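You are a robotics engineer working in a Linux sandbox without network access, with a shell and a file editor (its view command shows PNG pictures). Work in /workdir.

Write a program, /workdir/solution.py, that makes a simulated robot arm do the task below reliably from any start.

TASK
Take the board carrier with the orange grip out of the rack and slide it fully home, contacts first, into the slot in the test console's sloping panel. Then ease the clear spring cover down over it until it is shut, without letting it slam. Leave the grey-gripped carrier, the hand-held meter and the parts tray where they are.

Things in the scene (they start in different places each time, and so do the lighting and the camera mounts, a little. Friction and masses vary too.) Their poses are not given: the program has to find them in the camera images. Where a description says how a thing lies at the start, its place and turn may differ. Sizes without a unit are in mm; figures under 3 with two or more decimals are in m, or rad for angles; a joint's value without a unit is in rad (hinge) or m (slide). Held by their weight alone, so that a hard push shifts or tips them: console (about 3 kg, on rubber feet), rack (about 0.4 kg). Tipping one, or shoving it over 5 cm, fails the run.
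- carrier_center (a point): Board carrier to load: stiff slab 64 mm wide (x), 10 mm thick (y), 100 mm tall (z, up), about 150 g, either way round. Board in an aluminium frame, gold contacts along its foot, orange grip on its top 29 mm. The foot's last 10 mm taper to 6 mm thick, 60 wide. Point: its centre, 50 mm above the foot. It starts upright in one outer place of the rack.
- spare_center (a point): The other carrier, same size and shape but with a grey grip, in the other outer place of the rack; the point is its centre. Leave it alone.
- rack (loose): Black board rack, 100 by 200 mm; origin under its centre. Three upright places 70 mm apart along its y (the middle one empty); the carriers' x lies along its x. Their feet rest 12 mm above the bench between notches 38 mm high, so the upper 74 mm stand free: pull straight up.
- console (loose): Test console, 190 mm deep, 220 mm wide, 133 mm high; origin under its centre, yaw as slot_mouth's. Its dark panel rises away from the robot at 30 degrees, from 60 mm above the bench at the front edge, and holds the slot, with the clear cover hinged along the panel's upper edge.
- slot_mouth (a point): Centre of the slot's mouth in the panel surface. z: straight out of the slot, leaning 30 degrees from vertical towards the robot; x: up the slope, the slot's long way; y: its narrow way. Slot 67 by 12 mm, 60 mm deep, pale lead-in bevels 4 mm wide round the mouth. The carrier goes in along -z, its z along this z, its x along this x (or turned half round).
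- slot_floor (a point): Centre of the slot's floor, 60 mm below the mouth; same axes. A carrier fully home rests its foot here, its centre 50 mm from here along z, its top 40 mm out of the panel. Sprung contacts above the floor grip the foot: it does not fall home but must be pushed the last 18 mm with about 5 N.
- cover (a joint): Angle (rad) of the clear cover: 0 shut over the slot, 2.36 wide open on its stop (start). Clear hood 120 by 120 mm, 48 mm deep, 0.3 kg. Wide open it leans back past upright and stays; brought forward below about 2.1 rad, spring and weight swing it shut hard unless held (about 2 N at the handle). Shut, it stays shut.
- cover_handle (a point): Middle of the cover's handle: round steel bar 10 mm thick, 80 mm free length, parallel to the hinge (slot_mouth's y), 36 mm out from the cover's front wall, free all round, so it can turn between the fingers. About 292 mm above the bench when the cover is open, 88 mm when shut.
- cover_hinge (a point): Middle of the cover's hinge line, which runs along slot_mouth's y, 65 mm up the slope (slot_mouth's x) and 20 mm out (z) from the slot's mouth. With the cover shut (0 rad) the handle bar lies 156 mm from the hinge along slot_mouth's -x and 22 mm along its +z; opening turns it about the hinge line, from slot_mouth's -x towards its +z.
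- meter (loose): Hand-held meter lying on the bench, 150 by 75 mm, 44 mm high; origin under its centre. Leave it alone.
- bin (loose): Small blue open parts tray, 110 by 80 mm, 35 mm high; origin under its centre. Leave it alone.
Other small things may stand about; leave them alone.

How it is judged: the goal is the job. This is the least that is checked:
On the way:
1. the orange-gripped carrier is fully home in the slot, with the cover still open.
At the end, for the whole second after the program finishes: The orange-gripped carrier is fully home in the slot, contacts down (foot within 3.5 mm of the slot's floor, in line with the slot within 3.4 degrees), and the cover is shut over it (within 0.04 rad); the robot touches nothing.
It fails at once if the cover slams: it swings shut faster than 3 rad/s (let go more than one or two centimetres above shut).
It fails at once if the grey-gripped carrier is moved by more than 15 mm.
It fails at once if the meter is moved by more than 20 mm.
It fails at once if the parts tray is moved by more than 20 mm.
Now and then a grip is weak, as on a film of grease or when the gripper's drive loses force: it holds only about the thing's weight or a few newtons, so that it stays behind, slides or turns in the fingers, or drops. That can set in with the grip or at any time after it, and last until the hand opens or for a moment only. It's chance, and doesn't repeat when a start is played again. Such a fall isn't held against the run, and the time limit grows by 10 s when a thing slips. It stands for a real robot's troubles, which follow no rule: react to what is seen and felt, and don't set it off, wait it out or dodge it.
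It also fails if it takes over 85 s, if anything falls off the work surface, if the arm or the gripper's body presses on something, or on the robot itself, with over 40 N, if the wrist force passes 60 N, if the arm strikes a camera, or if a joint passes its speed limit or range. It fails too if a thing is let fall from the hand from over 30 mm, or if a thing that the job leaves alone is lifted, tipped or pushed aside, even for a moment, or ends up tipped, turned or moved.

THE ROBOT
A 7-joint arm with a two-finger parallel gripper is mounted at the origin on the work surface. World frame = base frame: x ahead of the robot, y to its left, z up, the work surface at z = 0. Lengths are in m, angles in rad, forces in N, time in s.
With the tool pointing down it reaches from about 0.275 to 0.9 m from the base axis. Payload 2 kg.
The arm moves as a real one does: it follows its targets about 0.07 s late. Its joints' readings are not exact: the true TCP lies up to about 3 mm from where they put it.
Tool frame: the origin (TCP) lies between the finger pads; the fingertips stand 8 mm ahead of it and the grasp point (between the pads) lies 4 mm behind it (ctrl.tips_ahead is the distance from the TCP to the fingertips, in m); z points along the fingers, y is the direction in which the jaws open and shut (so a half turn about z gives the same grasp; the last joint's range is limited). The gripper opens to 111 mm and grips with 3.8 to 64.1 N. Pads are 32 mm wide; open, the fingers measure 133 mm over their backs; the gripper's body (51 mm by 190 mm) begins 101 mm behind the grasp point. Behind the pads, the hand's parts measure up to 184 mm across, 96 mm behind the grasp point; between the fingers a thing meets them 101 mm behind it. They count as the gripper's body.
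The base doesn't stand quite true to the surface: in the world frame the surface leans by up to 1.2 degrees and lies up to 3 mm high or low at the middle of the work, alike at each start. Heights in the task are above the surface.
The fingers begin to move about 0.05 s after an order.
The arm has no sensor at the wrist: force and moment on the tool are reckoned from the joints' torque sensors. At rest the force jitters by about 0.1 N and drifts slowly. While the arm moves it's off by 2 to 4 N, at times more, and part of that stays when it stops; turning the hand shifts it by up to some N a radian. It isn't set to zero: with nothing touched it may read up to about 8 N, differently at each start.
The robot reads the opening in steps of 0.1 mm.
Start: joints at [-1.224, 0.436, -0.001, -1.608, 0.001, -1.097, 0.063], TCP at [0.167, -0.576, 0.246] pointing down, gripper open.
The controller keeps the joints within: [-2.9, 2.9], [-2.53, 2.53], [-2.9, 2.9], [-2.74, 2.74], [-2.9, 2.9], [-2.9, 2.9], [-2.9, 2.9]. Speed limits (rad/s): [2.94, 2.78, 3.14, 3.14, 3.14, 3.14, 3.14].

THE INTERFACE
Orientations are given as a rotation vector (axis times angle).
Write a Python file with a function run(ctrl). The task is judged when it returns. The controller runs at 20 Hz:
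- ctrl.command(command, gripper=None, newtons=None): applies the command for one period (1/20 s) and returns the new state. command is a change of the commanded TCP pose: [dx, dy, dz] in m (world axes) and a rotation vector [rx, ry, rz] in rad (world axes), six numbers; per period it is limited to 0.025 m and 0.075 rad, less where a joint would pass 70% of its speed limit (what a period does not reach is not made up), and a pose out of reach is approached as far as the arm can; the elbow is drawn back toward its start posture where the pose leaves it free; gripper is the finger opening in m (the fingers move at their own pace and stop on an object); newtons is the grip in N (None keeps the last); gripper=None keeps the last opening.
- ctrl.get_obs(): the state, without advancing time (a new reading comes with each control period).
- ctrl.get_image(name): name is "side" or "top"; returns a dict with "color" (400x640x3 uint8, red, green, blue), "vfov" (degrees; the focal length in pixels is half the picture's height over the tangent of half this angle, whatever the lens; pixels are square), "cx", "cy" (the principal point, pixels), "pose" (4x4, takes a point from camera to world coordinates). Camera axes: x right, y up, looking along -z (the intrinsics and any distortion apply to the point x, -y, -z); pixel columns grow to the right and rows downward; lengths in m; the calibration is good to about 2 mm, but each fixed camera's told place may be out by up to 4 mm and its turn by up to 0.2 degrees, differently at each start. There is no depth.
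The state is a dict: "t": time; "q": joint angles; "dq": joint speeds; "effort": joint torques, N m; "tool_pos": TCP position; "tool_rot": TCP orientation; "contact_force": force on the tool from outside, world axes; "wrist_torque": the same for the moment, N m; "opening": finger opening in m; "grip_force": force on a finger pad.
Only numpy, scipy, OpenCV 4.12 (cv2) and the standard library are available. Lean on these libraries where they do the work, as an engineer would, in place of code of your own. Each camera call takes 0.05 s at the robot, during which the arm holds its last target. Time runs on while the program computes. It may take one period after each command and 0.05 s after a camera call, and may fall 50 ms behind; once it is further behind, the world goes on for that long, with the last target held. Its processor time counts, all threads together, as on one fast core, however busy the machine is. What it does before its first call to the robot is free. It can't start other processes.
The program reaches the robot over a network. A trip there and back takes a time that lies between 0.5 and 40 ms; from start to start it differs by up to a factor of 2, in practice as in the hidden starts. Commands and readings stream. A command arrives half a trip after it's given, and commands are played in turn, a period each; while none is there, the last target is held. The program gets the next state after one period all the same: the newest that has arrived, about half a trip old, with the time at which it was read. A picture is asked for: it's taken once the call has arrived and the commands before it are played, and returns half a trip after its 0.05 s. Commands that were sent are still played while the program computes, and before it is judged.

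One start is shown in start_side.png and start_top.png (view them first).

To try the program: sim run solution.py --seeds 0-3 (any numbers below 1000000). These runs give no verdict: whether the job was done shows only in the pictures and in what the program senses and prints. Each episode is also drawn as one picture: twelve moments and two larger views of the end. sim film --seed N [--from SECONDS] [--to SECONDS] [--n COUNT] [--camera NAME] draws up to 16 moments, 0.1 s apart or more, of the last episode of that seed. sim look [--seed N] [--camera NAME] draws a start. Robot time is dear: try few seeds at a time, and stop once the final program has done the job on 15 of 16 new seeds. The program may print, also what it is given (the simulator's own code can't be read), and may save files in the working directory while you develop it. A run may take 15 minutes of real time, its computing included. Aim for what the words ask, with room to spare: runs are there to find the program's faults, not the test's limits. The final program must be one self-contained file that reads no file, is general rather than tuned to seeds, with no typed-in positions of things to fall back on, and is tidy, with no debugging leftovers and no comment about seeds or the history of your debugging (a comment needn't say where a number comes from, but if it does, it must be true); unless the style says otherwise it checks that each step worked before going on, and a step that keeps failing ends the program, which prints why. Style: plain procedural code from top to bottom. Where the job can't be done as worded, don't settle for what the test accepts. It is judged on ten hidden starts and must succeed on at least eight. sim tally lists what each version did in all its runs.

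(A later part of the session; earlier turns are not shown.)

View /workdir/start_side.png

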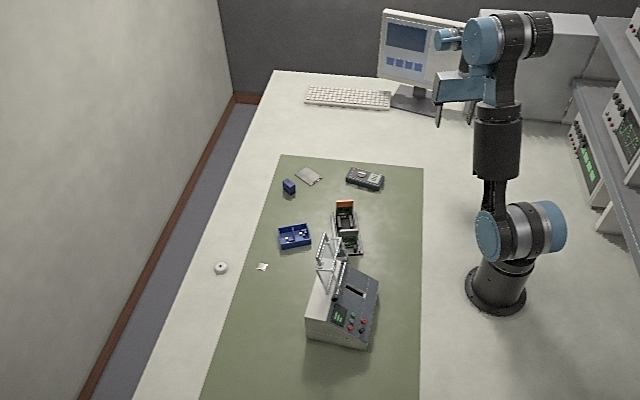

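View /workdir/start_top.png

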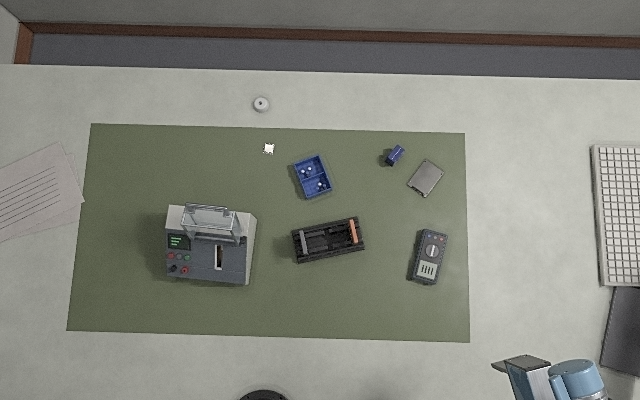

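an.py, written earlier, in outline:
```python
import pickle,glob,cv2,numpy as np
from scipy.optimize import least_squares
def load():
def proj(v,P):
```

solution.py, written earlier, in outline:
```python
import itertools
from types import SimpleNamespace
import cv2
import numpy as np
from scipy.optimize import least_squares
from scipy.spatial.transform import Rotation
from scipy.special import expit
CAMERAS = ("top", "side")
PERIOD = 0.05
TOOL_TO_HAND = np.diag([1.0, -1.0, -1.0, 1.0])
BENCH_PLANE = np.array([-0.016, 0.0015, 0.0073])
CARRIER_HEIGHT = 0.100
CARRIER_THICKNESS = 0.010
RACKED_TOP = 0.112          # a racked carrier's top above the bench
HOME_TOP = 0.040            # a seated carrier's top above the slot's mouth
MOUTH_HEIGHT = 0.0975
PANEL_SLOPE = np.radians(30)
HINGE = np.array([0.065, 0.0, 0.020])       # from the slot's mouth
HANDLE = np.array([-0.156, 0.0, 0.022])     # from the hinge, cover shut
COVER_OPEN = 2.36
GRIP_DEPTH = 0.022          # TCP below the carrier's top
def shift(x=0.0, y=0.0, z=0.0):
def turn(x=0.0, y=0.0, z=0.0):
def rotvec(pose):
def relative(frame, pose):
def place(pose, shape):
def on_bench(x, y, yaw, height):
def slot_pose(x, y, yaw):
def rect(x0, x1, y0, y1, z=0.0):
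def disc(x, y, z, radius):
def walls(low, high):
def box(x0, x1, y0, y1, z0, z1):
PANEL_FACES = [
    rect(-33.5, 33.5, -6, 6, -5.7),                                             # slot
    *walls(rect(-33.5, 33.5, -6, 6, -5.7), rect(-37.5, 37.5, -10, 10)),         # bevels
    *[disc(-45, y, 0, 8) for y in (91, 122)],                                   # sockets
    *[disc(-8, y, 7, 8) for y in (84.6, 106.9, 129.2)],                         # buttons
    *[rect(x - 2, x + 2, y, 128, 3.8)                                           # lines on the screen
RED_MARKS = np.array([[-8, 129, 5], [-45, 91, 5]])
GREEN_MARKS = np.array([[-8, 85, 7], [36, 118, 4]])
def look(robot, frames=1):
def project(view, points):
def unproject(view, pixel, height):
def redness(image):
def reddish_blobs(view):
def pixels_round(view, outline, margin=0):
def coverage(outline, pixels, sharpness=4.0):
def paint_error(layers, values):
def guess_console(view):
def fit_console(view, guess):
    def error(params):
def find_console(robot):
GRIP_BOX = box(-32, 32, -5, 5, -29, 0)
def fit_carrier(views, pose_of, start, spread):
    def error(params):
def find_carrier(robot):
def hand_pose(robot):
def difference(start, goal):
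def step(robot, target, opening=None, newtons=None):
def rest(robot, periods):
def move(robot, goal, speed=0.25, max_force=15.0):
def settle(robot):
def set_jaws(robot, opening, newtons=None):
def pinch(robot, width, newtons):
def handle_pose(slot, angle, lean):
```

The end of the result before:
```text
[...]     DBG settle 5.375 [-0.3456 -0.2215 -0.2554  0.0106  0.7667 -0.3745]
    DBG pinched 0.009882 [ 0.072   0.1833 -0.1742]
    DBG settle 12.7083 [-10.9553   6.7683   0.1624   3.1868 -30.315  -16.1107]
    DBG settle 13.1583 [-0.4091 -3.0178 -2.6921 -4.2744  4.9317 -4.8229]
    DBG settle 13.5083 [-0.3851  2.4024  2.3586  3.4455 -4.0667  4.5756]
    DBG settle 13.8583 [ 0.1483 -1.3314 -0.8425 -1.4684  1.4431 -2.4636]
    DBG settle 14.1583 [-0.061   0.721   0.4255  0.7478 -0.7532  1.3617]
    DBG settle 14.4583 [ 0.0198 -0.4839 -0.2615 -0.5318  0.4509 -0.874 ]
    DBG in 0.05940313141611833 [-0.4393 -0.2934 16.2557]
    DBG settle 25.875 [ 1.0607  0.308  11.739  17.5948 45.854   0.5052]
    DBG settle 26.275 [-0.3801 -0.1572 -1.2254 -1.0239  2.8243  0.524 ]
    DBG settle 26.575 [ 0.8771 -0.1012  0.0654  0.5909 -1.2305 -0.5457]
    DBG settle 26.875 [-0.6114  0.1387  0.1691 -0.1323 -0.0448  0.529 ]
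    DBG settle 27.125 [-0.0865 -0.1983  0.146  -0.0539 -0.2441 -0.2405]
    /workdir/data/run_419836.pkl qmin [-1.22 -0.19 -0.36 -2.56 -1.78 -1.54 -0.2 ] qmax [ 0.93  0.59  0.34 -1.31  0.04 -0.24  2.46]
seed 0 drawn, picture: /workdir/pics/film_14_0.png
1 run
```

View /workdir/pics/film_14_0.png

```bash
cd /workdir; cat > lg.py <<'E'
import sys,pickle
from solution import *
np.set_printoptions(precision=1,suppress=True,linewidth=200,floatmode='fixed')
L=pickle.load(open('data/run_%s.pkl'%sys.argv[1],'rb'));a,b,k=float(sys.argv[2]),float(sys.argv[3]),int(sys.argv[4]);S=L['slot']
for o in [o for o in L['log'] if a<=o['t']<=b][::k]:
    h=relative(S,hand_pose(SimpleNamespace(state=o)))
    print('%.2f'%o['t'],h[:3,3]*1e3,np.degrees(rotvec(h)),'c',o['cmd'][:3]@S[:3,:3]*1e3,'F',o['contact_force']@S[:3,:3],'%.1f %.0f'%(o['opening']*1e3,o['grip_force']),' '.join('%.2f'%x for x in o['q']) if len(sys.argv)>5 else '')
E
cat > crops.py <<'E'
import sys,pickle
from solution import *
from an import proj
L=pickle.load(open('data/run_%s.pkl'%sys.argv[1],'rb'));T=[];last=None
a,b=map(float,sys.argv[2:4])
for n,o,i in L['ims']:
    if n==last or not a<o['t']<b: continue
    last=n;c=cv2.getRectSubPix(i['color'],(80,80),tuple(proj(i,o['tool_pos'])))
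    c=cv2.resize(c[...,::-1],None,fx=5,fy=5,interpolation=cv2.INTER_CUBIC);cv2.putText(c,'%.1f'%o['t'],(3,15),0,.5,(0,255,255));T.append(c)
T+=[0*T[0]]*(-len(T)%4);cv2.imwrite('v.png',np.vstack([np.hstack(T[i:i+4]) for i in range(0,len(T),4)]))
E
python3 crops.py 419836 3 99; python3 lg.py 419836 3.9 5.4 1;python3 lg.py 419836 9.5 14.5 3 q; python3 lg.py 419836 14.8 22.8 3; python3 lg.py 419836 23 28 3 q
```

View /workdir/v.png

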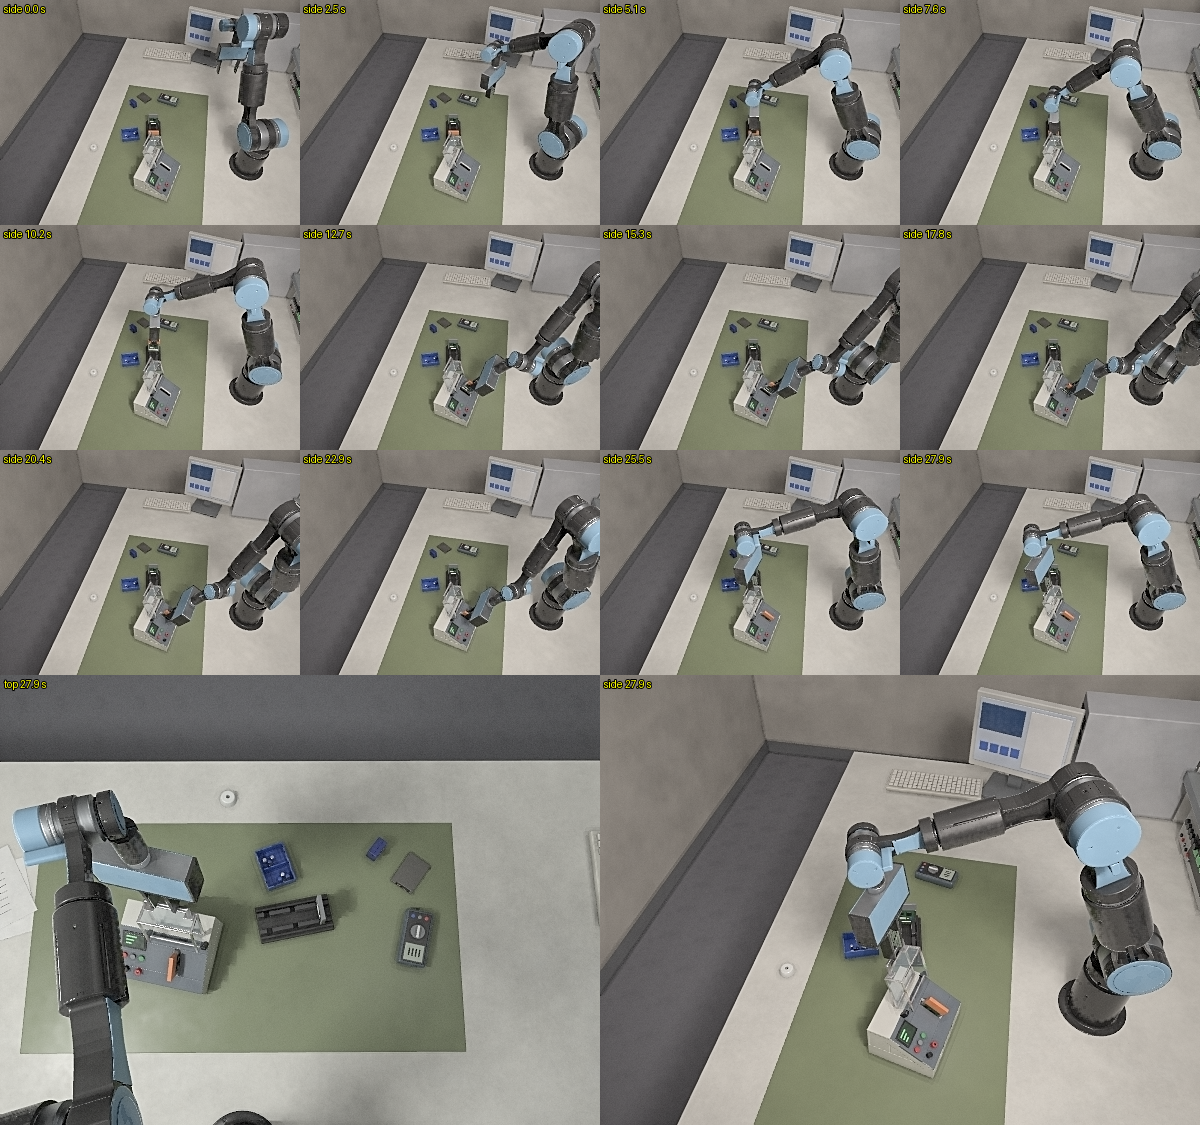

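```text
3.92 [ 195.5 -196.9   31.8] [ 5.6 29.1 21.1] c [ -6.3  -0.0 -11.0] F [-8.1 -3.1  0.4] 34.0 0 
3.98 [ 189.1 -196.9   21.6] [ 5.6 29.1 21.0] c [ -6.8   0.0 -11.8] F [-8.0 -3.3 -0.3] 34.0 0 
4.03 [ 181.9 -197.0    9.8] [ 5.6 29.2 21.0] c [ -6.8  -0.0 -11.8] F [-8.1 -2.1 -0.5] 34.0 0 
4.08 [ 174.2 -197.0   -2.4] [ 5.6 29.3 21.1] c [ -6.3  -0.0 -11.0] F [-8.3 -2.8 -1.0] 34.0 0 
4.12 [ 166.6 -197.0  -14.4] [ 5.7 29.5 21.1] c [-5.4  0.0 -9.4] F [-7.6 -3.9 -2.0] 34.0 0 
4.17 [ 159.7 -197.0  -25.1] [ 5.7 29.6 21.1] c [-4.2 -0.0 -7.2] F [-8.5 -2.8 -2.2] 34.0 0 
4.22 [ 153.8 -196.9  -34.0] [ 5.7 29.8 21.1] c [-2.6  0.0 -4.5] F [-7.7 -3.0 -2.8] 34.0 0 
4.28 [ 149.5 -196.9  -40.3] [ 5.7 29.9 21.1] c [-0.9 -0.0 -1.5] F [-8.3 -3.1 -3.2] 34.0 0 
4.33 [ 147.4 -197.2  -43.7] [ 5.7 30.0 21.1] c [0.0 0.0 0.0] F [-9.3 -3.4 -3.4] 34.0 0 
4.38 [ 147.1 -197.2  -44.3] [ 5.7 29.9 21.2] c [0.0 0.0 0.0] F [-9.0 -3.5 -2.9] 34.0 0 
4.42 [ 147.9 -196.9  -43.7] [ 5.7 29.8 21.2] c [0.0 0.0 0.0] F [-9.0 -3.3 -2.6] 34.0 0 
4.47 [ 149.4 -196.7  -42.9] [ 5.7 29.7 21.2] c [0.0 0.0 0.0] F [-8.4 -3.4 -2.4] 34.0 0 
4.53 [ 150.6 -196.5  -42.2] [ 5.6 29.5 21.2] c [ 0.2  0.5 -0.1] F [-8.1 -3.8 -1.8] 34.0 0 
4.58 [ 151.4 -196.3  -41.8] [ 5.6 29.4 21.1] c [ 0.2  0.5 -0.1] F [-8.3 -3.8 -2.0] 34.0 0 
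4.62 [ 151.8 -195.8  -41.6] [ 5.6 29.4 21.1] c [0.0 0.0 0.0] F [-8.5 -3.9 -1.7] 34.0 0 
4.67 [ 152.1 -195.3  -41.5] [ 5.7 29.3 21.2] c [0.0 0.0 0.0] F [-8.7 -3.6 -1.9] 34.0 0 
4.72 [ 152.1 -195.0  -41.5] [ 5.7 29.3 21.2] c [0.0 0.0 0.0] F [-8.5 -3.6 -1.8] 34.0 0 
4.78 [ 151.8 -194.9  -41.7] [ 5.7 29.4 21.2] c [0.0 0.0 0.0] F [-8.6 -3.9 -1.8] 34.0 0 
4.83 [ 151.5 -195.0  -41.9] [ 5.7 29.4 21.2] c [-1.1 -0.3 -0.7] F [-8.6 -3.8 -1.7] 34.0 0 
4.88 [ 150.9 -195.2  -42.5] [ 5.7 29.5 21.2] c [-1.1 -0.3 -0.7] F [-8.4 -3.8 -1.6] 34.0 0 
4.92 [ 149.9 -195.5  -43.3] [ 5.7 29.6 21.2] c [0.0 0.0 0.0] F [-8.4 -3.4 -1.8] 34.0 0 
4.97 [ 148.8 -195.7  -44.1] [ 5.7 29.7 21.1] c [0.0 0.0 0.0] F [-9.0 -3.6 -2.1] 34.0 0 
5.03 [ 148.2 -195.9  -44.6] [ 5.7 29.8 21.1] c [0.0 0.0 0.0] F [-8.9 -3.6 -1.8] 34.0 0 
5.08 [ 148.1 -195.9  -44.7] [ 5.7 29.8 21.1] c [0.0 0.0 0.0] F [-8.5 -3.7 -1.7] 34.0 0 
5.12 [ 148.2 -195.8  -44.7] [ 5.7 29.8 21.1] c [0.8 0.1 0.8] F [-8.8 -3.7 -1.8] 34.0 0 
5.17 [ 148.6 -195.7  -44.5] [ 5.7 29.8 21.1] c [0.8 0.1 0.8] F [-8.8 -3.9 -1.5] 34.0 0 
5.22 [ 149.1 -195.5  -44.1] [ 5.7 29.7 21.2] c [0.0 0.0 0.0] F [-8.6 -3.9 -1.4] 34.0 0 
5.28 [ 149.7 -195.4  -43.6] [ 5.7 29.6 21.2] c [0.0 0.0 0.0] F [-8.6 -4.0 -1.4] 34.0 0 
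5.33 [ 150.0 -195.3  -43.3] [ 5.7 29.6 21.2] c [0.0 0.0 0.0] F [-8.7 -3.7 -1.8] 34.0 0 
5.38 [ 150.1 -195.3  -43.1] [ 5.7 29.6 21.2] c [0.0 0.0 0.0] F [-8.8 -3.6 -1.7] 34.0 0 
9.61 [ 147.7 -195.5  -46.8] [ 5.7 29.6 21.2] c [0.8 0.0 1.4] F [-9.4 -4.0 -3.2] 9.9 40 -0.05 0.54 0.02 -1.77 -0.01 -0.85 -0.20
9.76 [ 149.4 -195.7  -39.8] [ 5.7 30.1 21.2] c [ 5.0 -0.0  8.6] F [-10.4  -4.3  -5.2] 9.9 40 -0.05 0.53 0.02 -1.76 -0.01 -0.87 -0.20
9.91 [ 166.4 -195.7  -11.7] [ 5.7 30.0 21.2] c [ 6.6  0.0 11.5] F [-9.1 -3.8 -2.9] 9.9 40 -0.05 0.49 0.02 -1.73 -0.01 -0.94 -0.20
10.06 [ 188.6 -195.5   23.7] [ 5.6 29.6 21.2] c [ 5.0 -0.0  8.6] F [-8.9 -2.5 -2.5] 9.9 40 -0.05 0.45 0.02 -1.69 -0.01 -1.02 -0.20
10.21 [ 203.1 -195.5   46.9] [ 5.6 29.3 21.2] c [0.8 0.0 1.4] F [-8.5 -3.5 -2.2] 9.9 40 -0.05 0.42 0.02 -1.66 -0.01 -1.08 -0.20
10.36 [ 201.2 -194.7   48.7] [ 5.6 29.1 20.8] c [-5.0  1.1  2.8] F [-6.4 -4.2 -3.5] 9.9 40 -0.05 0.41 0.01 -1.67 -0.00 -1.07 -0.19
10.51 [ 179.5 -192.2   54.4] [ 5.0 27.0 18.7] c [-10.2   2.3   5.7] F [-8.2 -2.8 -4.6] 9.9 40 -0.02 0.37 -0.01 -1.76 0.00 -0.99 -0.15
10.66 [ 147.1 -185.2   74.3] [ 4.0 22.2 15.1] c [-13.5   3.0   7.5] F [-7.1 -3.4 -5.1] 9.9 40 0.05 0.27 -0.05 -1.91 0.01 -0.85 -0.06
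10.81 [ 106.1 -176.8   99.0] [ 2.7 16.0 10.6] c [-14.4   3.2   8.0] F [-8.8 -2.2 -4.6] 9.9 40 0.16 0.14 -0.10 -2.10 -0.05 -0.69 0.12
10.96 [  64.6 -167.1  123.2] [ 1.6 10.2  6.8] c [-12.7   2.9   7.0] F [-10.6  -0.4  -6.3] 9.9 40 0.29 0.01 -0.12 -2.28 -0.20 -0.55 0.42
11.11 [  36.8 -158.9  139.6] [1.0 5.9 4.1] c [-8.6  2.0  4.8] F [-9.8 -1.9 -6.8] 9.9 40 0.36 -0.09 -0.08 -2.42 -0.41 -0.48 0.75
11.26 [  14.0 -153.8  151.6] [0.4 2.7 2.2] c [-3.1  0.7  1.7] F [-11.7  -1.4  -6.3] 9.9 40 0.35 -0.16 0.02 -2.53 -0.58 -0.45 1.02
11.41 [   9.3 -152.4  156.0] [0.2 1.5 1.1] c [ 0.0  4.8 -0.6] F [-10.2  -2.3  -6.8] 9.9 40 0.34 -0.19 0.05 -2.56 -0.63 -0.45 1.11
11.56 [  10.5 -136.5  152.4] [-0.0  1.6  0.4] c [ 0.0 12.7 -1.7] F [-9.5 -2.6 -6.6] 9.9 40 0.35 -0.17 0.09 -2.55 -0.66 -0.45 1.20
11.71 [ 10.7 -95.1 146.7] [0.0 1.6 0.7] c [ 0.0 15.7 -2.1] F [-8.3 -1.5 -7.3] 9.9 40 0.37 -0.12 0.18 -2.54 -0.73 -0.47 1.37
11.86 [ 10.4 -47.9 139.9] [0.1 1.7 1.0] c [ 0.0 12.7 -1.7] F [-9.2 -0.5 -7.5] 9.9 40 0.41 -0.05 0.25 -2.50 -0.79 -0.50 1.52
12.01 [  9.2 -12.3 134.3] [0.1 1.9 1.2] c [ 0.0  4.8 -0.6] F [-9.2 -0.1 -7.9] 9.9 40 0.46 0.01 0.27 -2.46 -0.83 -0.53 1.62
12.16 [  9.1  -1.3 132.3] [0.1 1.8 1.3] c [-0.0  0.0 -4.3] F [-9.5 -0.3 -6.4] 9.9 40 0.49 0.03 0.26 -2.44 -0.84 -0.54 1.64
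12.31 [ 14.2  -2.0 120.8] [0.4 1.1 0.8] c [ 0.0 -0.0 -8.7] F [-9.3  0.1 -4.9] 9.9 40 0.50 0.06 0.22 -2.45 -0.92 -0.50 1.71
12.46 [12.7 -4.3 94.2] [0.1 1.4 0.9] c [-0.0  0.0 -4.3] F [-9.3 -0.4 -7.6] 9.9 40 0.50 0.13 0.17 -2.46 -1.06 -0.45 1.81
12.61 [ 9.3 -7.3 81.7] [-0.4  1.9  1.0] c [0.0 0.0 0.0] F [-8.8 -0.7 -8.1] 9.9 40 0.52 0.16 0.13 -2.46 -1.11 -0.43 1.85
12.76 [11.5 -2.8 85.2] [0.2 1.5 1.1] c [-1.0  0.4  0.6] F [-8.1  0.4 -6.8] 9.9 40 0.54 0.16 0.12 -2.46 -1.11 -0.43 1.85
12.91 [ 8.8  0.2 88.6] [0.3 0.5 0.1] c [-2.6  1.1  1.5] F [-7.5 -0.7 -7.3] 9.9 40 0.58 0.16 0.09 -2.46 -1.15 -0.43 1.93
13.06 [ 0.3  3.8 92.4] [ 0.5 -0.1  0.2] c [0.0 0.0 0.0] F [-8.2 -0.4 -7.2] 9.9 40 0.63 0.16 0.07 -2.48 -1.19 -0.43 1.99
13.21 [ 1.8  2.1 92.0] [ 0.3 -0.2  0.0] c [-0.3 -0.8 -0.6] F [-7.8 -0.8 -7.0] 9.9 40 0.64 0.16 0.05 -2.47 -1.19 -0.43 1.99
13.36 [ 0.8 -1.6 88.8] [-0.2  0.0 -0.2] c [0.0 0.0 0.0] F [-8.9 -1.3 -6.5] 9.9 40 0.65 0.17 0.03 -2.47 -1.19 -0.43 1.99
13.51 [-0.4 -2.3 87.5] [-0.3  0.2 -0.1] c [0.0 0.0 0.0] F [-9.5 -0.6 -6.1] 9.9 40 0.67 0.18 0.02 -2.47 -1.19 -0.43 1.99
13.66 [-0.4 -0.7 88.8] [-0.1  0.1 -0.0] c [0.1 0.6 0.6] F [-9.4 -1.5 -6.9] 9.9 40 0.69 0.18 0.00 -2.47 -1.18 -0.43 1.98
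13.81 [-0.3  1.3 90.7] [ 0.1 -0.0  0.1] c [0.0 0.0 0.0] F [-9.2 -1.0 -7.2] 9.9 40 0.70 0.17 -0.01 -2.46 -1.18 -0.42 1.98
13.96 [ 0.4  0.8 91.0] [ 0.1 -0.1  0.0] c [-0.0 -0.6 -0.5] F [-9.5 -0.6 -6.3] 9.9 40 0.72 0.18 -0.03 -2.46 -1.18 -0.42 1.98
14.11 [ 0.1 -0.7 89.7] [-0.1  0.0 -0.1] c [0.0 0.0 0.0] F [-9.4 -0.3 -6.6] 9.9 40 0.73 0.18 -0.04 -2.46 -1.18 -0.42 1.98
14.26 [-0.1 -0.3 89.7] [-0.1  0.0 -0.0] c [0.0 0.3 0.2] F [-9.5 -0.4 -6.6] 9.9 40 0.74 0.18 -0.06 -2.46 -1.17 -0.42 1.97
14.41 [ 0.0  0.5 90.3] [ 0.1 -0.0  0.0] c [0.0 0.0 0.0] F [-9.3 -0.6 -6.6] 9.9 40 0.75 0.19 -0.07 -2.46 -1.17 -0.41 1.97
14.84 [-0.2 -0.1 89.8] [-0.0  0.0  0.0] c [0.0 0.0 0.0] F [-9.5 -0.8 -6.9] 9.9 40 
14.99 [ 0.3 -0.5 89.8] [-0.0  0.0 -0.1] c [ 0.0  0.0 -0.5] F [-9.3 -0.8 -6.9] 9.9 40 
15.14 [-0.1 -0.2 88.7] [-0.0  0.0 -0.1] c [ 0.0  0.0 -0.5] F [-9.7 -0.9 -6.4] 9.9 40 
15.29 [-0.3 -0.2 86.9] [-0.0  0.0 -0.0] c [ 0.0  0.0 -0.5] F [-9.3 -1.1 -6.3] 9.9 40 
15.44 [-0.2 -0.2 85.4] [-0.0  0.0 -0.0] c [ 0.0  0.0 -0.5] F [-9.5 -1.3 -6.4] 9.9 40 
15.59 [-0.1 -0.2 84.0] [-0.0  0.0 -0.0] c [ 0.0  0.0 -0.5] F [-9.4 -1.6 -6.4] 9.9 40 
15.74 [-0.1 -0.2 82.5] [-0.0  0.0 -0.0] c [ 0.0  0.0 -0.5] F [-8.8 -1.0 -6.8] 9.9 40 
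15.89 [-0.1 -0.2 81.0] [-0.0  0.0 -0.0] c [ 0.0  0.0 -0.5] F [-9.3 -0.8 -6.6] 9.9 40 
16.04 [-0.1 -0.2 79.5] [-0.0  0.0 -0.0] c [ 0.0  0.0 -0.5] F [-9.2 -0.7 -6.7] 9.9 40 
16.19 [-0.1 -0.2 78.0] [-0.0  0.0 -0.0] c [ 0.0  0.0 -0.5] F [-9.2 -0.4 -6.8] 9.9 40 
16.34 [-0.1 -0.2 76.5] [-0.0  0.0 -0.0] c [ 0.0  0.0 -0.5] F [-9.4 -0.7 -6.1] 9.9 40 
16.49 [-0.1 -0.2 75.0] [-0.0  0.0 -0.0] c [ 0.0  0.0 -0.5] F [-9.4 -0.5 -6.6] 9.9 40 
16.64 [-0.1 -0.2 73.5] [-0.0  0.0 -0.0] c [ 0.0  0.0 -0.5] F [-9.5 -0.1 -6.5] 9.9 40 
16.79 [-0.1 -0.2 72.0] [-0.0  0.0 -0.0] c [ 0.0  0.0 -0.5] F [-9.8 -0.3 -7.0] 9.9 40 
16.94 [-0.1 -0.2 70.5] [-0.0  0.0 -0.0] c [ 0.0  0.0 -0.5] F [-9.4 -0.6 -6.9] 9.9 40 
17.09 [-0.1 -0.2 69.0] [-0.0  0.0 -0.0] c [ 0.0  0.0 -0.5] F [-8.9 -0.5 -6.4] 9.9 40 
17.24 [-0.1 -0.2 67.5] [-0.0  0.0 -0.0] c [ 0.0  0.0 -0.5] F [-9.2 -0.6 -6.6] 9.9 40 
17.39 [-0.1 -0.2 66.0] [-0.0  0.0 -0.0] c [ 0.0  0.0 -0.5] F [-8.9 -1.1 -6.9] 9.9 40 
17.54 [-0.1 -0.2 64.5] [-0.0  0.0 -0.0] c [ 0.0  0.0 -0.5] F [-9.4 -1.7 -7.0] 9.9 40 
17.69 [-0.1 -0.2 63.0] [-0.0  0.0 -0.0] c [ 0.0  0.0 -0.5] F [-10.0  -1.5  -7.3] 9.9 40 
17.84 [ 0.0 -0.2 61.5] [-0.0  0.0 -0.0] c [ 0.0  0.0 -0.5] F [-9.7 -0.9 -6.9] 9.9 40 
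17.99 [ 0.1 -0.2 60.0] [-0.0  0.0 -0.0] c [ 0.0  0.0 -0.5] F [-9.0 -1.0 -6.7] 9.9 40 
18.14 [ 0.1 -0.2 58.5] [-0.0 -0.0 -0.0] c [ 0.0  0.0 -0.5] F [-8.3 -0.8 -6.7] 9.9 40 
18.29 [ 0.1 -0.2 57.0] [-0.0 -0.0 -0.0] c [ 0.0  0.0 -0.5] F [-8.1 -1.0 -7.0] 9.9 40 
18.44 [ 0.1 -0.2 55.5] [-0.0 -0.0 -0.0] c [ 0.0  0.0 -0.5] F [-7.6 -1.5 -6.6] 9.9 40 
18.59 [ 0.1  0.2 54.2] [-0.0 -0.0  0.0] c [ 0.0  0.0 -0.5] F [-6.4 -1.5 -6.1] 9.9 40 
18.74 [ 0.1  0.3 52.7] [-0.0 -0.0  0.0] c [ 0.0  0.0 -0.5] F [-7.0 -1.5 -6.2] 9.9 40 
18.89 [ 0.2  0.3 51.1] [ 0.0 -0.0  0.0] c [ 0.0 -0.0 -0.5] F [-7.7 -1.8 -6.7] 9.9 40 
19.04 [ 0.4 -0.2 49.5] [ 0.0  0.0 -0.1] c [ 0.0  0.0 -0.5] F [-8.7 -1.6 -7.3] 9.9 40 
19.19 [ 0.4 -0.5 48.0] [-0.0  0.0 -0.0] c [ 0.0  0.0 -0.5] F [-8.5 -1.0 -7.0] 9.9 40 
19.34 [ 0.4 -0.2 46.5] [-0.0 -0.0 -0.0] c [ 0.0  0.0 -0.5] F [-8.3 -1.0 -7.1] 9.9 40 
19.49 [ 0.3  0.0 45.0] [ 0.0  0.0 -0.0] c [ 0.0  0.0 -0.5] F [-6.8 -1.1 -6.8] 9.9 40 
19.64 [ 0.4  0.0 43.5] [ 0.0  0.0 -0.0] c [ 0.0  0.0 -0.5] F [-6.5 -0.2 -6.4] 9.9 40 
19.79 [ 0.4 -0.1 42.0] [-0.0  0.0 -0.0] c [ 0.0  0.0 -0.5] F [-6.3 -0.4 -6.1] 9.9 40 
19.94 [ 0.4 -0.3 40.3] [-0.1  0.0  0.0] c [ 0.0 -0.0 -0.5] F [-5.9 -0.3 -6.0] 9.9 40 
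20.09 [ 0.4 -0.4 38.5] [-0.1  0.0  0.0] c [ 0.0  0.0 -0.5] F [-5.2  0.4 -5.7] 9.9 40 
20.24 [ 0.4 -0.3 37.2] [-0.1  0.0  0.0] c [ 0.0 -0.0 -0.5] F [-5.8 -0.2 -3.8] 9.9 40 
20.39 [ 0.5 -0.3 35.9] [-0.0  0.0  0.0] c [ 0.0 -0.0 -0.5] F [-6.1 -0.7 -3.7] 9.9 40 
20.54 [ 0.5 -0.2 34.5] [-0.0  0.0  0.0] c [ 0.0 -0.0 -0.5] F [-6.2 -0.7 -4.1] 9.9 40 
20.69 [ 0.5 -0.2 33.0] [-0.0  0.1  0.0] c [ 0.0  0.0 -0.5] F [-6.6 -0.6 -4.5] 9.9 40 
20.84 [ 0.6 -0.2 31.5] [-0.0  0.1  0.0] c [ 0.0  0.0 -0.5] F [-7.1 -0.8 -4.6] 9.9 40 
20.99 [ 0.6 -0.2 30.0] [-0.0  0.1  0.0] c [ 0.0 -0.0 -0.5] F [-7.8 -0.7 -5.3] 9.9 40 
21.14 [ 0.6 -0.2 28.5] [-0.0  0.1  0.0] c [ 0.0  0.0 -0.5] F [-8.2 -0.7 -5.3] 9.9 40 
21.29 [ 0.7 -0.2 27.0] [-0.0  0.1  0.0] c [ 0.0  0.0 -0.5] F [-8.6 -0.4 -5.2] 9.9 40 
21.44 [ 0.7 -0.2 25.5] [-0.0  0.0  0.0] c [ 0.0  0.0 -0.5] F [-8.9 -0.2 -4.9] 9.9 40 
21.59 [ 0.9 -0.2 24.1] [-0.0  0.0 -0.0] c [ 0.0  0.0 -0.5] F [-9.1 -0.4 -5.6] 9.9 40 
21.74 [ 1.1 -0.1 22.8] [ 0.0 -0.0 -0.0] c [ 0.0  0.0 -0.5] F [-9.4 -0.3 -5.6] 9.9 40 
21.89 [ 1.3 -0.3 21.6] [-0.0 -0.0 -0.0] c [ 0.0 -0.0 -0.2] F [-8.7 -0.1 -5.6] 9.9 40 
22.04 [ 1.1 -0.2 20.6] [-0.1  0.0  0.0] c [ 0.0 -0.0 -0.2] F [-8.2  0.1 -5.4] 9.9 40 
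22.19 [ 1.0 -0.2 20.1] [-0.1  0.0  0.0] c [ 0.0 -0.0 -0.2] F [-8.2  0.0 -5.5] 9.9 40 
22.34 [ 0.9 -0.2 19.6] [-0.0  0.0  0.0] c [ 0.0 -0.0 -0.2] F [-8.5  0.0 -5.4] 9.9 40 
22.49 [ 0.9 -0.2 19.1] [-0.0  0.0 -0.0] c [ 0.0 -0.0 -0.2] F [-8.8  0.1 -5.4] 9.9 40 
22.64 [ 0.8 -0.1 18.6] [-0.0  0.0  0.0] c [ 0.0 -0.0 -0.2] F [-9.8 -1.1  9.3] 9.9 40 
23.01 [ 1.5  0.2 18.7] [-0.0 -0.0  0.0] c [0.0 0.0 0.0] F [-7.6  0.1 -4.8] 31.0 0 0.50 0.34 0.04 -2.48 -1.77 -0.36 2.46
23.16 [ 1.3  0.1 18.7] [-0.0 -0.0 -0.0] c [0.0 0.0 0.0] F [-7.7 -0.2 -4.9] 33.9 0 0.49 0.34 0.05 -2.49 -1.77 -0.36 2.46
23.31 [ 0.9 -0.9 19.3] [-0.1  0.1  0.1] c [-0.0  0.0  5.2] F [-7.8  0.8 -6.1] 34.0 0 0.49 0.34 0.06 -2.49 -1.76 -0.36 2.44
23.46 [-0.3 -5.0 35.1] [-0.6  0.4 -0.1] c [-0.0 -0.0 10.4] F [-7.8 -0.3 -6.2] 34.0 0 0.51 0.30 0.06 -2.49 -1.59 -0.37 2.31
23.61 [ 0.8 -1.4 68.0] [-0.1  0.0 -0.2] c [0.0 0.0 5.2] F [-8.4 -2.0 -5.5] 34.0 0 0.56 0.21 0.09 -2.49 -1.36 -0.41 2.13
23.88 [ 0.8 -0.3 79.7] [0.0 0.1 0.3] c [ 1.4 -0.3  1.5] F [-8.3 -0.9 -5.3] 34.0 0 0.58 0.18 0.09 -2.49 -1.26 -0.42 2.04
24.02 [ 1.9 -5.1 81.4] [-0.6  2.7  0.5] c [ 3.9 -0.8  4.2] F [-9.3 -0.6 -7.0] 34.0 0 0.56 0.17 0.10 -2.45 -1.07 -0.43 1.84
24.18 [14.8 -5.2 94.2] [-0.4  6.1  0.3] c [ 5.9 -1.3  6.4] F [-8.2 -0.5 -4.9] 34.0 0 0.49 0.14 0.17 -2.38 -0.77 -0.49 1.52
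24.32 [ 30.9 -10.1 109.8] [-0.6 11.0  0.1] c [ 7.1 -1.5  7.6] F [-8.3 -1.4 -3.8] 34.0 0 0.39 0.11 0.22 -2.28 -0.47 -0.60 1.19
24.48 [ 53.4 -14.8 132.9] [-0.6 18.1 -0.2] c [ 7.3 -1.6  7.8] F [-9.1 -0.4 -2.8] 34.0 0 0.30 0.11 0.23 -2.12 -0.23 -0.79 0.89
24.62 [ 76.7 -19.1 156.1] [-0.5 25.6 -0.3] c [ 6.4 -1.4  6.9] F [-7.2 -0.1 -2.3] 34.0 0 0.23 0.15 0.22 -1.96 -0.09 -1.00 0.71
24.77 [ 94.4 -22.9 174.4] [-0.5 32.2 -0.3] c [ 4.7 -1.0  5.0] F [-7.8  0.3 -1.3] 34.0 0 0.18 0.19 0.21 -1.82 -0.02 -1.18 0.61
24.93 [106.8 -25.5 186.7] [-0.5 36.8 -0.2] c [ 2.3 -0.5  2.4] F [-7.2 -0.4 -1.0] 34.0 0 0.16 0.23 0.20 -1.73 0.02 -1.31 0.57
25.07 [111.9 -26.6 191.7] [-0.5 38.8 -0.2] c [ 1.5  0.4 -0.8] F [-7.1 -0.9 -1.7] 34.0 0 0.15 0.25 0.19 -1.69 0.03 -1.36 0.55
25.23 [120.4 -23.8 191.3] [-0.4 38.7 -0.1] c [ 9.3  2.3 -5.1] F [-9.7 -1.4 -0.2] 34.0 0 0.16 0.26 0.18 -1.66 0.03 -1.37 0.54
25.38 [151.4 -14.8 176.3] [-0.2 38.4  0.1] c [12.4  3.0 -6.9] F [-6.8 -1.0 -0.4] 34.0 0 0.15 0.32 0.18 -1.58 0.02 -1.39 0.54
25.52 [187.1  -6.5 153.1] [-0.4 38.6 -0.0] c [ 9.3  2.3 -5.1] F [-6.8 -0.3  0.1] 34.0 0 0.14 0.40 0.19 -1.47 0.00 -1.43 0.53
25.68 [210.1  -0.7 136.7] [-0.4 38.8 -0.1] c [ 1.5  0.4 -0.8] F [-5.3 -0.2 -1.1] 34.0 0 0.13 0.45 0.19 -1.39 -0.01 -1.46 0.53
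25.82 [213.1  -0.1 135.7] [-0.4 38.8  0.0] c [0.0 0.0 0.0] F [-7.0 -0.6 -0.1] 34.0 0 0.13 0.46 0.19 -1.38 -0.01 -1.46 0.52
25.98 [214.3  -0.6 141.3] [-0.4 38.8  0.1] c [2.3 0.2 3.5] F [-7.3 -1.1 -1.1] 34.0 0 0.13 0.46 0.19 -1.37 -0.00 -1.47 0.52
26.12 [221.5   0.5 151.0] [ 0.0 40.8  0.0] c [0.0 0.0 0.0] F [-5.2 -0.6  0.8] 34.0 0 0.12 0.47 0.19 -1.32 0.01 -1.54 0.51
26.27 [221.2   0.2 148.2] [ 0.1 41.3 -0.0] c [0.0 0.0 0.0] F [-7.3 -1.1 -1.0] 34.0 0 0.12 0.48 0.19 -1.31 0.02 -1.54 0.51
26.43 [220.4  -0.2 148.4] [ 0.0 41.4  0.0] c [0.0 0.0 0.0] F [-6.9 -1.5 -0.5] 34.0 0 0.12 0.48 0.19 -1.31 0.02 -1.54 0.51
26.57 [219.6  -0.1 147.6] [-0.0 41.5  0.0] c [0.0 0.0 0.0] F [-6.9 -1.4 -0.4] 34.0 0 0.13 0.48 0.18 -1.31 0.02 -1.54 0.51
26.73 [220.4   0.1 147.1] [-0.0 41.5  0.0] c [0.0 0.0 0.0] F [-7.1 -1.6 -0.5] 34.0 0 0.13 0.48 0.18 -1.31 0.02 -1.54 0.50
26.88 [220.8  -0.0 146.8] [ 0.0 41.5 -0.0] c [0.0 0.0 0.0] F [-7.1 -1.8 -0.6] 34.0 0 0.13 0.49 0.17 -1.31 0.02 -1.54 0.50
27.02 [220.5   0.2 147.0] [ 0.0 41.5 -0.0] c [0.0 0.0 0.0] F [-7.1 -1.7 -0.6] 34.0 0 0.13 0.49 0.17 -1.31 0.02 -1.54 0.50
27.29 [220.2   0.1 147.2] [-0.0 41.5  0.0] c [-0.2  0.0 -0.2] F [-6.9 -1.5 -0.9] 34.0 0 0.14 0.49 0.17 -1.31 0.02 -1.54 0.50
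27.44 [220.1   0.3 146.2] [ 0.1 41.4 -0.0] c [-1.2 -0.0 -1.4] F [-6.2 -1.3 -0.2] 34.0 0 0.14 0.49 0.16 -1.31 0.03 -1.54 0.50
27.59 [215.6   0.2 141.5] [ 0.0 41.4 -0.0] c [-2.0 -0.0 -2.3] F [-6.5 -0.5  0.5] 34.0 0 0.14 0.49 0.16 -1.32 0.03 -1.52 0.50
27.74 [208.5   0.2 133.8] [ 0.0 41.4  0.0] c [-2.4  0.0 -2.8] F [-7.0 -1.0 -0.5] 34.0 0 0.15 0.49 0.15 -1.35 0.03 -1.50 0.49
27.89 [201.0   0.2 125.3] [ 0.0 41.5  0.0] c [-2.4 -0.0 -2.7] F [-7.2 -0.2  0.2] 34.0 0 0.15 0.49 0.15 -1.37 0.03 -1.48 0.49
```

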